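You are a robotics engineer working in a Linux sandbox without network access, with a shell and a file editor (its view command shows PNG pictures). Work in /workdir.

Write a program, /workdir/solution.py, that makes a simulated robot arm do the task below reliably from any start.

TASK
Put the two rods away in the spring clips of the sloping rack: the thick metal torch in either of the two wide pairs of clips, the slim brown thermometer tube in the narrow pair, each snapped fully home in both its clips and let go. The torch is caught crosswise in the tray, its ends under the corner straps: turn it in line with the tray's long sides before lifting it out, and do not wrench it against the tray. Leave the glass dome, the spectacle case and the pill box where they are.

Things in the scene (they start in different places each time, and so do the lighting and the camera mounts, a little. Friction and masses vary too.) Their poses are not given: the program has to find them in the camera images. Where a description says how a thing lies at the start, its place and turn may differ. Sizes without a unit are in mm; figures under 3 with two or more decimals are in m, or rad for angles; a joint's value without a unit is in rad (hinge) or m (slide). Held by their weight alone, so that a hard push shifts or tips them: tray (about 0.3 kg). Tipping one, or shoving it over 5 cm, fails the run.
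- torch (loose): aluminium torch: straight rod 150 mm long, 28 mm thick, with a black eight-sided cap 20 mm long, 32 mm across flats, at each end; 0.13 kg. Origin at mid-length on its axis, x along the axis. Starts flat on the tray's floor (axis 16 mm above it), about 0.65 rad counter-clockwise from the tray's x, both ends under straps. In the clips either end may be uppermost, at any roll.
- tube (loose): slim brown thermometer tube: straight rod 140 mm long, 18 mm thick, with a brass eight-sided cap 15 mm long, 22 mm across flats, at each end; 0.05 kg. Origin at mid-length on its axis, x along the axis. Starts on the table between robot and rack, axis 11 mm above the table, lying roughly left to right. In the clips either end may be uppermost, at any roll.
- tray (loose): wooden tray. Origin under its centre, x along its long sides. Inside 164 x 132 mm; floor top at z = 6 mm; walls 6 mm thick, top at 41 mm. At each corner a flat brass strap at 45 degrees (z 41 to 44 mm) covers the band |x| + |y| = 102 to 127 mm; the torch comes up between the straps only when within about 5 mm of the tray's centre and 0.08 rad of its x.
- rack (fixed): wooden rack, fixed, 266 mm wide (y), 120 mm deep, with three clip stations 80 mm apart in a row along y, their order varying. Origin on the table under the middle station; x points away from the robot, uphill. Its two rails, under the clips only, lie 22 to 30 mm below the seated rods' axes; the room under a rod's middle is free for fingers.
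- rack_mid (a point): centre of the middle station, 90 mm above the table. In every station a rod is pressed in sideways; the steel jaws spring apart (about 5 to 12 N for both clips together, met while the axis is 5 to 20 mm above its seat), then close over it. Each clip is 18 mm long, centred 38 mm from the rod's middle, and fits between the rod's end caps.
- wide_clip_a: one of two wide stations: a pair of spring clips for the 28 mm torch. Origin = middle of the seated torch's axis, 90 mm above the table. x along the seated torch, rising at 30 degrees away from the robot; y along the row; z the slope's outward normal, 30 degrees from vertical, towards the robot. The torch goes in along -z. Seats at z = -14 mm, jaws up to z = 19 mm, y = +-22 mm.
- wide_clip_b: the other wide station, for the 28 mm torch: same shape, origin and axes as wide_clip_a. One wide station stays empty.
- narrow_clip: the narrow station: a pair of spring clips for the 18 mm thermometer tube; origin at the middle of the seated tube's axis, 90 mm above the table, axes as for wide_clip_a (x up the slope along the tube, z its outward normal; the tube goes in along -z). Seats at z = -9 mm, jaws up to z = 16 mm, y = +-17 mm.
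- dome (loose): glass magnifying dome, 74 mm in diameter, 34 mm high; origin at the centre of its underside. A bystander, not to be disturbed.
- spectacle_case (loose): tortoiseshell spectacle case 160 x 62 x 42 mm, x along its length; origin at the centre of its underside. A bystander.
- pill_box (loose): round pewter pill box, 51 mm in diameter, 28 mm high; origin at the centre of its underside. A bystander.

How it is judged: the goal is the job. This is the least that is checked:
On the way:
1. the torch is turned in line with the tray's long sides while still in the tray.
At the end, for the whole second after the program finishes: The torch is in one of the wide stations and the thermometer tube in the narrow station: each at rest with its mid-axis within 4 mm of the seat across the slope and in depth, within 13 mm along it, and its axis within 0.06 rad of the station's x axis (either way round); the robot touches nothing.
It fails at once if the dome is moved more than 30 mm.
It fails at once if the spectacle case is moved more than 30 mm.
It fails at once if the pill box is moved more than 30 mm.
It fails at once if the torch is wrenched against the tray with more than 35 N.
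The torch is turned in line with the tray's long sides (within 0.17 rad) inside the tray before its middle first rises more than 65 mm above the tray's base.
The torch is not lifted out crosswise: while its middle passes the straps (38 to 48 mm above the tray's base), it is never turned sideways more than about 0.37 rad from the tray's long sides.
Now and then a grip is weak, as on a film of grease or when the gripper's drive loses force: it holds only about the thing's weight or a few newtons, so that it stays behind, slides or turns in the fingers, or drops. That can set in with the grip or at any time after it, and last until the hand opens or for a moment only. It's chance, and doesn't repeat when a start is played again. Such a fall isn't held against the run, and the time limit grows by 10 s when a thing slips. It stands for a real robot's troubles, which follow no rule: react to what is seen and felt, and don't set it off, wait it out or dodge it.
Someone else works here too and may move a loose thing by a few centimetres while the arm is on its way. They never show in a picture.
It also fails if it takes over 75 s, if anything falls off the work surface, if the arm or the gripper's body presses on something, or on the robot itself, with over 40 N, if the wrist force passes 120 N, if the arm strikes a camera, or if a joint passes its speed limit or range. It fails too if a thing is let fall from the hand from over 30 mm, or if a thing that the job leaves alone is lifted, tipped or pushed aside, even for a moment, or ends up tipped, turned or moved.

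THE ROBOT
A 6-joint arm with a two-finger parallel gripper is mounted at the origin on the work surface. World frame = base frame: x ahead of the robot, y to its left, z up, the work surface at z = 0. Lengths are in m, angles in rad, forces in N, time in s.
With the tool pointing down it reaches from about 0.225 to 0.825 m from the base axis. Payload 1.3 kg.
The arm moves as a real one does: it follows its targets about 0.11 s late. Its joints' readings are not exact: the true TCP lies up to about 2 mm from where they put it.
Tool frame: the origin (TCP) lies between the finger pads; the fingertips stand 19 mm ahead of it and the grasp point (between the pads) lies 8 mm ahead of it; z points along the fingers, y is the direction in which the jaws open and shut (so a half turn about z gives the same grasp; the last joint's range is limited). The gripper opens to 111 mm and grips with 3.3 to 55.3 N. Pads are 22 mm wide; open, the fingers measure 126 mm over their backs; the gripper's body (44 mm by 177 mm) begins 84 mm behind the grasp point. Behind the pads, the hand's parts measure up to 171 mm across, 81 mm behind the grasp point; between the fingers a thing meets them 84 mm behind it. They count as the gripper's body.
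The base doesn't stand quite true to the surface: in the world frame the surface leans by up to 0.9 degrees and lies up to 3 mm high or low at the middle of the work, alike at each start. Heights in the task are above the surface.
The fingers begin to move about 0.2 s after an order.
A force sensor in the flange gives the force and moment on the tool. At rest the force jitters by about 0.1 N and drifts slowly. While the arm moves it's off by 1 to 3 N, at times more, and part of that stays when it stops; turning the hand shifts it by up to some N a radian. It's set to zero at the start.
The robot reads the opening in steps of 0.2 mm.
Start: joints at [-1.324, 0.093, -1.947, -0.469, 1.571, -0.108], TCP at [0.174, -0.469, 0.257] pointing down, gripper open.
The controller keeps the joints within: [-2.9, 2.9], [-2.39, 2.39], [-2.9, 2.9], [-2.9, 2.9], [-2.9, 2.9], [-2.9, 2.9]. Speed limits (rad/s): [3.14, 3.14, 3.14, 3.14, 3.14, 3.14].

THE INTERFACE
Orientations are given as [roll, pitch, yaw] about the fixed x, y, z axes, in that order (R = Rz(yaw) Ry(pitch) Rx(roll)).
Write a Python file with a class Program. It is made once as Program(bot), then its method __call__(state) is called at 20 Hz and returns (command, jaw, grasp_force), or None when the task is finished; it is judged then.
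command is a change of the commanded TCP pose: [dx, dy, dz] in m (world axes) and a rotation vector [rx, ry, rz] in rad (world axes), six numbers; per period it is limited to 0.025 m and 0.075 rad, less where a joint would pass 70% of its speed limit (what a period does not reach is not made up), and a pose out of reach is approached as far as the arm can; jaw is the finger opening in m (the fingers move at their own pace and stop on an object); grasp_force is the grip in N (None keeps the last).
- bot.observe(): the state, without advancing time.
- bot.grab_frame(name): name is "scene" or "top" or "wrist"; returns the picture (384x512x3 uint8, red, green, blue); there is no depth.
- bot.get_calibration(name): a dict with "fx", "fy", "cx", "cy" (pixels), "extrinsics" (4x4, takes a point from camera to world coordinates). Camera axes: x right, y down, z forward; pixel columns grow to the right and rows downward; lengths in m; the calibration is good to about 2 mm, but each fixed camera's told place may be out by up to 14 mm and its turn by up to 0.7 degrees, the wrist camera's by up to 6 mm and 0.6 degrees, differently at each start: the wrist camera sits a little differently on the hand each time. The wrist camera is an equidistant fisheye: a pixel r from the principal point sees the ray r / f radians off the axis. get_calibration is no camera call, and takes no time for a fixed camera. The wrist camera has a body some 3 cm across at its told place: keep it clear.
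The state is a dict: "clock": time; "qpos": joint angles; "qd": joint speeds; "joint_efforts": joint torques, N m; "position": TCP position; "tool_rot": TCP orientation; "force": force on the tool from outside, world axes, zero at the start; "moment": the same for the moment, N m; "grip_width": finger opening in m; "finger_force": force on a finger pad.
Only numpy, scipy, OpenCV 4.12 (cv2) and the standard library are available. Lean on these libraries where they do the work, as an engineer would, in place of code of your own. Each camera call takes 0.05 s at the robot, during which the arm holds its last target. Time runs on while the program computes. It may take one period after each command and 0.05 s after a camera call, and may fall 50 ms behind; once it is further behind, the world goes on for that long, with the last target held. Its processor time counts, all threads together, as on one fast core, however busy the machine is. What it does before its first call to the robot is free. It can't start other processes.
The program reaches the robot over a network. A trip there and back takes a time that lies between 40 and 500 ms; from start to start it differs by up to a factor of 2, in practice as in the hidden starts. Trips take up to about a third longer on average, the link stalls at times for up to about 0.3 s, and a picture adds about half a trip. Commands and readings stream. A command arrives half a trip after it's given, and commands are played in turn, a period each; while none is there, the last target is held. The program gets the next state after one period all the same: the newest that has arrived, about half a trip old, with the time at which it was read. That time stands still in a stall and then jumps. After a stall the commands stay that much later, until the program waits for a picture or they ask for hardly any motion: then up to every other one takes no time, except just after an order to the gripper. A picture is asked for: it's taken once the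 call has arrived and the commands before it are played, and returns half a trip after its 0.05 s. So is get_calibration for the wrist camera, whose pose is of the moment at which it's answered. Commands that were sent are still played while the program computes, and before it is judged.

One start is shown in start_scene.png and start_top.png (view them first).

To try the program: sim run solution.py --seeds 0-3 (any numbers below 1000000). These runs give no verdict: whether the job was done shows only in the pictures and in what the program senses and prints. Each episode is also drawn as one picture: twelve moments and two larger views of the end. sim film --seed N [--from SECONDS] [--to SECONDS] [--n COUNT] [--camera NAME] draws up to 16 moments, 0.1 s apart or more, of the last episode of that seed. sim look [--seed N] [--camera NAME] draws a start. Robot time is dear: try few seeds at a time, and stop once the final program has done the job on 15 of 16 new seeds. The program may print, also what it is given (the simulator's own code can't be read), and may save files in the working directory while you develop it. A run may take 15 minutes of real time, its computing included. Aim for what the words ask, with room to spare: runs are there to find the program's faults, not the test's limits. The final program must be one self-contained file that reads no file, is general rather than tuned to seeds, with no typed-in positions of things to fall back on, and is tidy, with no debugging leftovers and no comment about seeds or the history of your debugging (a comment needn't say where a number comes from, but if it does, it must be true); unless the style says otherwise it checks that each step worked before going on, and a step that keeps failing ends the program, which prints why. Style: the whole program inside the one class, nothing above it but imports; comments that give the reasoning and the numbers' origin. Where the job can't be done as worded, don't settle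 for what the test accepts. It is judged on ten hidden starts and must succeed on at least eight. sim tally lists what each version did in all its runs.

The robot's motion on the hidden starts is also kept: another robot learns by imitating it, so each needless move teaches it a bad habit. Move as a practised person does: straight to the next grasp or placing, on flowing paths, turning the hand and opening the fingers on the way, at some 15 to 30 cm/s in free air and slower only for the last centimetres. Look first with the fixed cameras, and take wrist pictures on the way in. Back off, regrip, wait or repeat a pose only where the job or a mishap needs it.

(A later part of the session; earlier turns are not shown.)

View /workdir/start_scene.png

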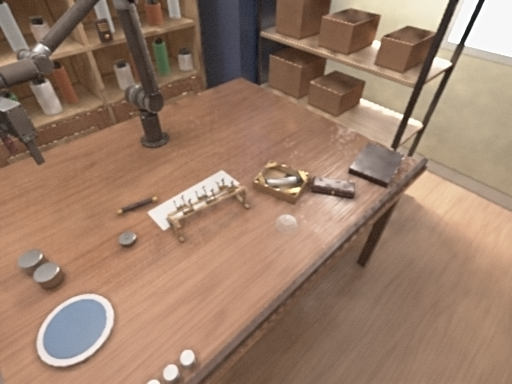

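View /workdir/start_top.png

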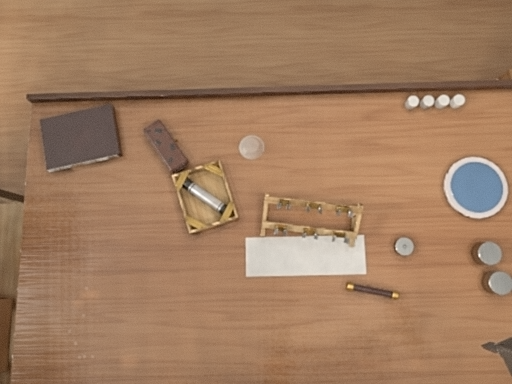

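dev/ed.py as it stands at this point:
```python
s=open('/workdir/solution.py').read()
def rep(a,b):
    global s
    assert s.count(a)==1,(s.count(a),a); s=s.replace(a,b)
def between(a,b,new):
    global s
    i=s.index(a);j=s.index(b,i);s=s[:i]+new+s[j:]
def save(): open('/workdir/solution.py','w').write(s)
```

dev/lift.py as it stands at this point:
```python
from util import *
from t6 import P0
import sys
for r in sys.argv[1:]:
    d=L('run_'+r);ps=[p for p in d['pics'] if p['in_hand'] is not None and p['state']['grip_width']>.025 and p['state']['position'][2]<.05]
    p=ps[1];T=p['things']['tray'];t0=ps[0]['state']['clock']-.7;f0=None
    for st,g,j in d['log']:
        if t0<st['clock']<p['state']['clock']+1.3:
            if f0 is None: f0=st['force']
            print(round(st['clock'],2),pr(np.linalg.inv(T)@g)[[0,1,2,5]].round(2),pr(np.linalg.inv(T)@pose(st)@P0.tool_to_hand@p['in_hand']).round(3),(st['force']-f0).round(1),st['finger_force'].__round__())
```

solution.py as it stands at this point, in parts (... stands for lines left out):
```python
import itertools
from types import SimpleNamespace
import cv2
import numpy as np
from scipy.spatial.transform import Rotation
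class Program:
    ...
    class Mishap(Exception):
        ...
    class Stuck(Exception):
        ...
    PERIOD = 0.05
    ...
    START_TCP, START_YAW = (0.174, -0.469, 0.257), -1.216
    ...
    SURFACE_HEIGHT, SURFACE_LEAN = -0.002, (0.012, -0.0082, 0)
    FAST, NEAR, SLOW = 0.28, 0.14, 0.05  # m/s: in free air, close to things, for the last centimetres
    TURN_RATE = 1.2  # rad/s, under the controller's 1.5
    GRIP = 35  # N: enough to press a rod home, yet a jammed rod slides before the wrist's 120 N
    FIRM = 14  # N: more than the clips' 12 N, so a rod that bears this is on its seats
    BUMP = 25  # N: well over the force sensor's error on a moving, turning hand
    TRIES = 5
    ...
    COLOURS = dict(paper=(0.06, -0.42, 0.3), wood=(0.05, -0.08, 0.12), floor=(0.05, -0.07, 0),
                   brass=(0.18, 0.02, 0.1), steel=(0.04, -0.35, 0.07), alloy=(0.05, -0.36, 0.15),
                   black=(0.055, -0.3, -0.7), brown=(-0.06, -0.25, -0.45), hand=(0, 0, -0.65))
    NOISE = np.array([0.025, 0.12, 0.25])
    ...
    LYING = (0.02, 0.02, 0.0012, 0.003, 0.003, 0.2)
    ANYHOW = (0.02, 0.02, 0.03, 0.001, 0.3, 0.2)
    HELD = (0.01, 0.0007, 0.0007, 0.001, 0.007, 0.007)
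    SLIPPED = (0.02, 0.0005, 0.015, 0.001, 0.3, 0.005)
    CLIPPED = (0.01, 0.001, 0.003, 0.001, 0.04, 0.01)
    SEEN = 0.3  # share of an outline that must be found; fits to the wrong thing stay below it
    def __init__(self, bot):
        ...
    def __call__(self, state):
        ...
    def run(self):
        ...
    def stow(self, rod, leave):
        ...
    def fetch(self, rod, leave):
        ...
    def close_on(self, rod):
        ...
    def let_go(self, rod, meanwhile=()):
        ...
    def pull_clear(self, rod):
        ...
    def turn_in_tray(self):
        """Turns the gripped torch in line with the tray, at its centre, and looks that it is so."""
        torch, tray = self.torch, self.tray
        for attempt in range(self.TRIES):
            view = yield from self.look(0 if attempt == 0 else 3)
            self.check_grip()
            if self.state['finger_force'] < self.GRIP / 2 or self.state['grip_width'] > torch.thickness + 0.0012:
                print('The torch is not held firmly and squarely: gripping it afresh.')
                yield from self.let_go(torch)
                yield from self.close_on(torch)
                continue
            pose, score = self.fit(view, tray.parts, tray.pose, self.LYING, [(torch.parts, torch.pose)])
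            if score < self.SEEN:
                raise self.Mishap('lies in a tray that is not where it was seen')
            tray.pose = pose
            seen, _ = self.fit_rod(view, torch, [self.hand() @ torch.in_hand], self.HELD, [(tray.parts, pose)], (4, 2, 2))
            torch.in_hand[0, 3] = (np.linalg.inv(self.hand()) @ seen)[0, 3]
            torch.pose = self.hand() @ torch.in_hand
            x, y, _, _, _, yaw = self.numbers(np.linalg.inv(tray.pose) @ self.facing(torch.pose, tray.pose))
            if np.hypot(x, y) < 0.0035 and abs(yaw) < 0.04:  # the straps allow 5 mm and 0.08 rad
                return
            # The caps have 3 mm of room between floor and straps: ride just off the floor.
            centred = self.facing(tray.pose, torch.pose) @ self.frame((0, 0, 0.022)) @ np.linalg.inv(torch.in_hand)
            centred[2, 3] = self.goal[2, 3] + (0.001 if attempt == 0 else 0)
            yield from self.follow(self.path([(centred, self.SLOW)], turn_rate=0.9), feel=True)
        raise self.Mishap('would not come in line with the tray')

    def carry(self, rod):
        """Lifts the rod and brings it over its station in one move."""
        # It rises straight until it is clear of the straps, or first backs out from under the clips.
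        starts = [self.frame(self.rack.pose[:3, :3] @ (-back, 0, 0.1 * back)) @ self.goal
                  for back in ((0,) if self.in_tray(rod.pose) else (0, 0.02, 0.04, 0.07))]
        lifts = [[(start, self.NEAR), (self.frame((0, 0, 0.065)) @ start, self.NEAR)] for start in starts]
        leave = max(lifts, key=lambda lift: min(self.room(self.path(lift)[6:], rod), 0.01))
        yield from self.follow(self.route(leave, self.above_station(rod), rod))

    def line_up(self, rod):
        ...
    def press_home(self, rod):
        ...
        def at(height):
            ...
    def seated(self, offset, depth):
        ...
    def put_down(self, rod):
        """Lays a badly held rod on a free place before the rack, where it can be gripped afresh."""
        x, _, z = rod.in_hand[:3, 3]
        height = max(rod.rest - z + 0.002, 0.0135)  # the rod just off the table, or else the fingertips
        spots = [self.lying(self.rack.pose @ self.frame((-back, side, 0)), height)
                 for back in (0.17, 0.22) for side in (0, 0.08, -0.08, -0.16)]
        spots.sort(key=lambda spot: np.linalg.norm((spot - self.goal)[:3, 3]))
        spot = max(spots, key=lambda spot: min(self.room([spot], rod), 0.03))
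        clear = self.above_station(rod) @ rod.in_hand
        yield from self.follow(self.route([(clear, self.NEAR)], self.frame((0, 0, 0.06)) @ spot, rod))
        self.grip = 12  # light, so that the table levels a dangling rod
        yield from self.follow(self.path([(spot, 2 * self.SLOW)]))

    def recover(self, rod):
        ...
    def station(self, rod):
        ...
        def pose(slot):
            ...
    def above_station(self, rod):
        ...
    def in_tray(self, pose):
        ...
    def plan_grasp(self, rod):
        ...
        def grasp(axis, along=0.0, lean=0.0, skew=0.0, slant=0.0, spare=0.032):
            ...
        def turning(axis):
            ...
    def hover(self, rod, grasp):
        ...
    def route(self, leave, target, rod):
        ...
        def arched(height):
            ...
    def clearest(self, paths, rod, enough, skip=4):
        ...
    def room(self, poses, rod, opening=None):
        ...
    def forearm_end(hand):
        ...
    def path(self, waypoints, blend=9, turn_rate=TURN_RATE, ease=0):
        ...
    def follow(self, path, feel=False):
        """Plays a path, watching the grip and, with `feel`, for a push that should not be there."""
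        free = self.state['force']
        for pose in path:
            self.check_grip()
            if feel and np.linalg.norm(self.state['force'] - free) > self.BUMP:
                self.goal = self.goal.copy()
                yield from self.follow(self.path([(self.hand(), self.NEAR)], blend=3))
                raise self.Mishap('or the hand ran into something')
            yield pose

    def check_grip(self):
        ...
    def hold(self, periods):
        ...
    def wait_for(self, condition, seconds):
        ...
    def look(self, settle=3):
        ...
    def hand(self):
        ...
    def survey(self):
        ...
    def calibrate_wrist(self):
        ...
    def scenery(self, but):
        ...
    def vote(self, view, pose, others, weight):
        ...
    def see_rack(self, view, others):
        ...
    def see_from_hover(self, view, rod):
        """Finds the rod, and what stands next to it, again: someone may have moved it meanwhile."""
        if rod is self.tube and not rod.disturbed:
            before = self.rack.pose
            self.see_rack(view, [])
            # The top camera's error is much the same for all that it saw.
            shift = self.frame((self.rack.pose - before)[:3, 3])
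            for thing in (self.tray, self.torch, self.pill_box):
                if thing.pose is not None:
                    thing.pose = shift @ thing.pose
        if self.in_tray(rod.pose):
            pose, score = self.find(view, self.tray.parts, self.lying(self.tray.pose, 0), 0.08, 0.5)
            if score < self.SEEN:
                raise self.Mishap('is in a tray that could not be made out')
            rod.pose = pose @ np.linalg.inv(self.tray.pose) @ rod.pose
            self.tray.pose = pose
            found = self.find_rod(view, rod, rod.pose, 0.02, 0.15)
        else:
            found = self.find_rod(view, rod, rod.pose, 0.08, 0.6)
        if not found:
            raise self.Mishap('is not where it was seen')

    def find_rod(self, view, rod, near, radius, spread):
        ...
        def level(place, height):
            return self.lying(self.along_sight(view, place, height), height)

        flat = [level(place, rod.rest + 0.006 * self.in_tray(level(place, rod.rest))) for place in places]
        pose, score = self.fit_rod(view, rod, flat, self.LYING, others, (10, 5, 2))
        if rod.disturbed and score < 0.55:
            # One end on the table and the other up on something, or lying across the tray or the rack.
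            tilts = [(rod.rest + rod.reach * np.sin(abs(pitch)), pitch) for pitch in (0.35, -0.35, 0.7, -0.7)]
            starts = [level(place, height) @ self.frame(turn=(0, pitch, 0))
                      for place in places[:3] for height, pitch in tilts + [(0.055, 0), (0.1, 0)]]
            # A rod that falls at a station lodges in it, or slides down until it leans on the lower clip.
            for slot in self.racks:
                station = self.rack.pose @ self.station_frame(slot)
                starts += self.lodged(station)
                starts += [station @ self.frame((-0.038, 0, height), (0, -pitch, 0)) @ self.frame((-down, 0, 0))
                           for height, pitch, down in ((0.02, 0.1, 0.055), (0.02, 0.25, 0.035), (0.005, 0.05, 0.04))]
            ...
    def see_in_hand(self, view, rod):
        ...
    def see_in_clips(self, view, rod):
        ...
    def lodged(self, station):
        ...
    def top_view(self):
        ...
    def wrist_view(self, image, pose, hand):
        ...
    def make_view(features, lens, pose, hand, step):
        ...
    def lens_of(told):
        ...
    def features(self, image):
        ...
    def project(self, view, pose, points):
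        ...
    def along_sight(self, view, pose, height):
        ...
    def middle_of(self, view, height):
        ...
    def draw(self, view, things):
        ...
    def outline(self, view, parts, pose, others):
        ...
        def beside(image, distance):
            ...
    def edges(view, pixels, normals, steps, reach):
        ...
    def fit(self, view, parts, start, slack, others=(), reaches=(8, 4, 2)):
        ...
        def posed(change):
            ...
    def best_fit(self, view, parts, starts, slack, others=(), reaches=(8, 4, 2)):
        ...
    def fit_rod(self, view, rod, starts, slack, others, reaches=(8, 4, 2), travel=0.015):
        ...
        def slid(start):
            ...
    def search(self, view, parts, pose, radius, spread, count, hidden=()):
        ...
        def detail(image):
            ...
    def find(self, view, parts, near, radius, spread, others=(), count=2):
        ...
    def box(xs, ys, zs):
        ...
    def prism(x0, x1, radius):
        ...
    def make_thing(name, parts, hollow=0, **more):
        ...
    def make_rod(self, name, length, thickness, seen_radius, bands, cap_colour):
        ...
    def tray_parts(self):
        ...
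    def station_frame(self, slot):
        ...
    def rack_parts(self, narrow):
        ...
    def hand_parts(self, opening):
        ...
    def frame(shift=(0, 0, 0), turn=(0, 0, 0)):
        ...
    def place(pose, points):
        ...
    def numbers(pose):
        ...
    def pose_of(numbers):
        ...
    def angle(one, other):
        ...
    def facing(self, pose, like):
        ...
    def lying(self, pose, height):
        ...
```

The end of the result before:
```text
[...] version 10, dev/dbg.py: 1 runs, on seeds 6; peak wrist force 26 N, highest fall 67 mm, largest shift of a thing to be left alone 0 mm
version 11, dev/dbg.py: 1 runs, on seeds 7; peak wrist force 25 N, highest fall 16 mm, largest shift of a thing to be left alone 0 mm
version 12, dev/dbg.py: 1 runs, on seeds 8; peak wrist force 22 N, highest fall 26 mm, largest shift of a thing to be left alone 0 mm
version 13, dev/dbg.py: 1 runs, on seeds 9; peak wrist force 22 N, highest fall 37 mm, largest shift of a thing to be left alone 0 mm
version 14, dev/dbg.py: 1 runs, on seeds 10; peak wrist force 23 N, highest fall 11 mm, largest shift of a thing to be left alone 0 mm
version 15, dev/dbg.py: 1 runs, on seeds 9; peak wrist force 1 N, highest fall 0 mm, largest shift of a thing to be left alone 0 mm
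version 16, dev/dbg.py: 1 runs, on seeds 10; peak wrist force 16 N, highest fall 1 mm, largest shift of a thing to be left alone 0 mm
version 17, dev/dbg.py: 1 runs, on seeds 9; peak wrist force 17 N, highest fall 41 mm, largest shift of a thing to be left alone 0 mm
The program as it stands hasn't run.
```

```bash
cd /workdir/dev && cat > e1.py <<'EOF'
from ed import *
rep("""            centred[2, 3] = self.goal[2, 3] + (0.001 if attempt == 0 else 0)
""","""            centred[2, 3] = self.hand()[2, 3] + 0.001 if attempt == 0 else self.goal[2, 3]
""")
between("        # It rises straight until it is clear of the straps, or first backs out","        yield from self.follow(self.route(leave, self.above_station(rod), rod))\n\n    def line_up",
"""        if self.in_tray(rod.pose):
            # Straight up, and slowly until past the straps: on a quick start the arm strays 5 mm (measured).
            leave = [(self.frame((0, 0, 0.02)) @ self.goal, self.SLOW), (self.frame((0, 0, 0.065)) @ self.goal, self.NEAR)]
        else:
            # Beside the rack it first backs out from under the clips.
            starts = [self.frame(self.rack.pose[:3, :3] @ (-back, 0, 0.1 * back)) @ self.goal
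                      for back in (0, 0.02, 0.04, 0.07)]
            lifts = [[(start, self.NEAR), (self.frame((0, 0, 0.065)) @ start, self.NEAR)] for start in starts]
            leave = max(lifts, key=lambda lift: min(self.room(self.path(lift)[6:], rod), 0.01))
""")
rep("""                self.goal = self.goal.copy()
""","")
rep("for height, pitch, down in ((0.02, 0.1, 0.055), (0.02, 0.25, 0.035), (0.005, 0.05, 0.04))]",
    "for height, pitch, down in leaning]")
rep("""            for slot in self.racks:
                station = self.rack.pose @ self.station_frame(slot)
""","""            leaning = ((0.02, 0.06, 0.06), (0.02, 0.1, 0.055), (0.02, 0.25, 0.035), (0.005, 0.05, 0.04))
            for slot in self.racks:
                station = self.rack.pose @ self.station_frame(slot)
""")
rep("""        x, _, z = rod.in_hand[:3, 3]
        height = max(rod.rest - z + 0.002, 0.0135)""","""        height = max(rod.rest - rod.in_hand[2, 3] + 0.002, 0.0135)""")
save()
EOF
python3 e1.py; cat util.py | head -40; ls data/run*; python3 lift.py $(ls -t data/run* | head -3 | tail -1 | sed 's/.*run_//;s/.pkl//') | head -90
```

```text
import numpy as np,pickle,cv2
from scipy.spatial.transform import Rotation as R
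np.set_printoptions(precision=4,suppress=True,linewidth=160)
def L(s): return pickle.load(open(f'/workdir/dev/data/{s}.pkl','rb'))
def back(cal,u,v,z):
    E=cal['extrinsics'];d=E[:3,:3]@np.array([(u-cal['cx'])/cal['fx'],(v-cal['cy'])/cal['fy'],1]);return E[:3,3]+d*(z-E[2,3])/d[2]
def pose(st):
    T=np.eye(4);T[:3,:3]=R.from_euler('xyz',st['tool_rot']).as_matrix();T[:3,3]=st['position'];return T
WC=L('s0')['wrist'][1]
def fproj(Pc):
    r=np.hypot(Pc[...,0],Pc[...,1]);th=np.arctan2(r,Pc[...,2]);k=WC['fx']*th/np.maximum(r,1e-9)
    return np.stack([WC['cx']+k*Pc[...,0],WC['cy']+k*Pc[...,1]],-1)
def fray(uv):
    d=(np.asarray(uv,float)-[WC['cx'],WC['cy']])/WC['fx'];th=np.linalg.norm(d,axis=-1,keepdims=True)
    return np.concatenate([d*np.sinc(th/np.pi),np.cos(th)],-1)
def proj(E,P): return fproj((P-E[:3,3])@E[:3,:3])
def se3(v):
    T=np.eye(4);T[:3,:3]=R.from_rotvec(v[3:6]).as_matrix();T[:3,3]=v[:3];return T
def show(V,view,im,things,k=2):
    if view.shrink>2: im=cv2.remap(im,*V.unfish,cv2.INTER_LINEAR)
    im=cv2.resize(im[...,::-1],None,fx=k,fy=k,interpolation=cv2.INTER_CUBIC)
    for i,(m,p) in enumerate(things):
        P,n,c=V.outline(view,m,p,things[:i]+things[i+1:])
        if len(P):
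            for u in V.project(view,p,P): cv2.circle(im,tuple(np.round((u+.5)*k-.5).astype(int)),1,[(0,255,0),(255,255,0),(255,0,255),(0,0,255)][i%4],-1)
    return im
def tile(ims,n):
    ims=list(ims)
    while len(ims)%n: ims.append(ims[0]*0)
    return np.vstack([np.hstack(ims[i:i+n]) for i in range(0,len(ims),n)])
def pr(T): return np.r_[T[:3,3]*1e3,R.from_matrix(T[:3,:3]).as_euler('xyz')].round(3)
data/run_49_4.pkl
data/run_52_16.pkl
data/run_54_7.pkl
data/run_54_9.pkl
data/run_55_15.pkl
data/run_55_9.pkl
data/run_58_14.pkl
data/run_61_19.pkl
data/run_63_10.pkl
data/run_63_14.pkl
data/run_63_24.pkl
data/run_66_12.pkl
data/run_67_3.pkl
data/run_67_6.pkl
data/run_69_5.pkl
data/run_69_6.pkl
Traceback (most recent call last):
  File "/workdir/dev/lift.py", line 6, in <module>
    p=ps[1];T=p['things']['tray'];t0=ps[0]['state']['clock']-.7;f0=None
      ~~^^^
IndexError: list index out of range
```

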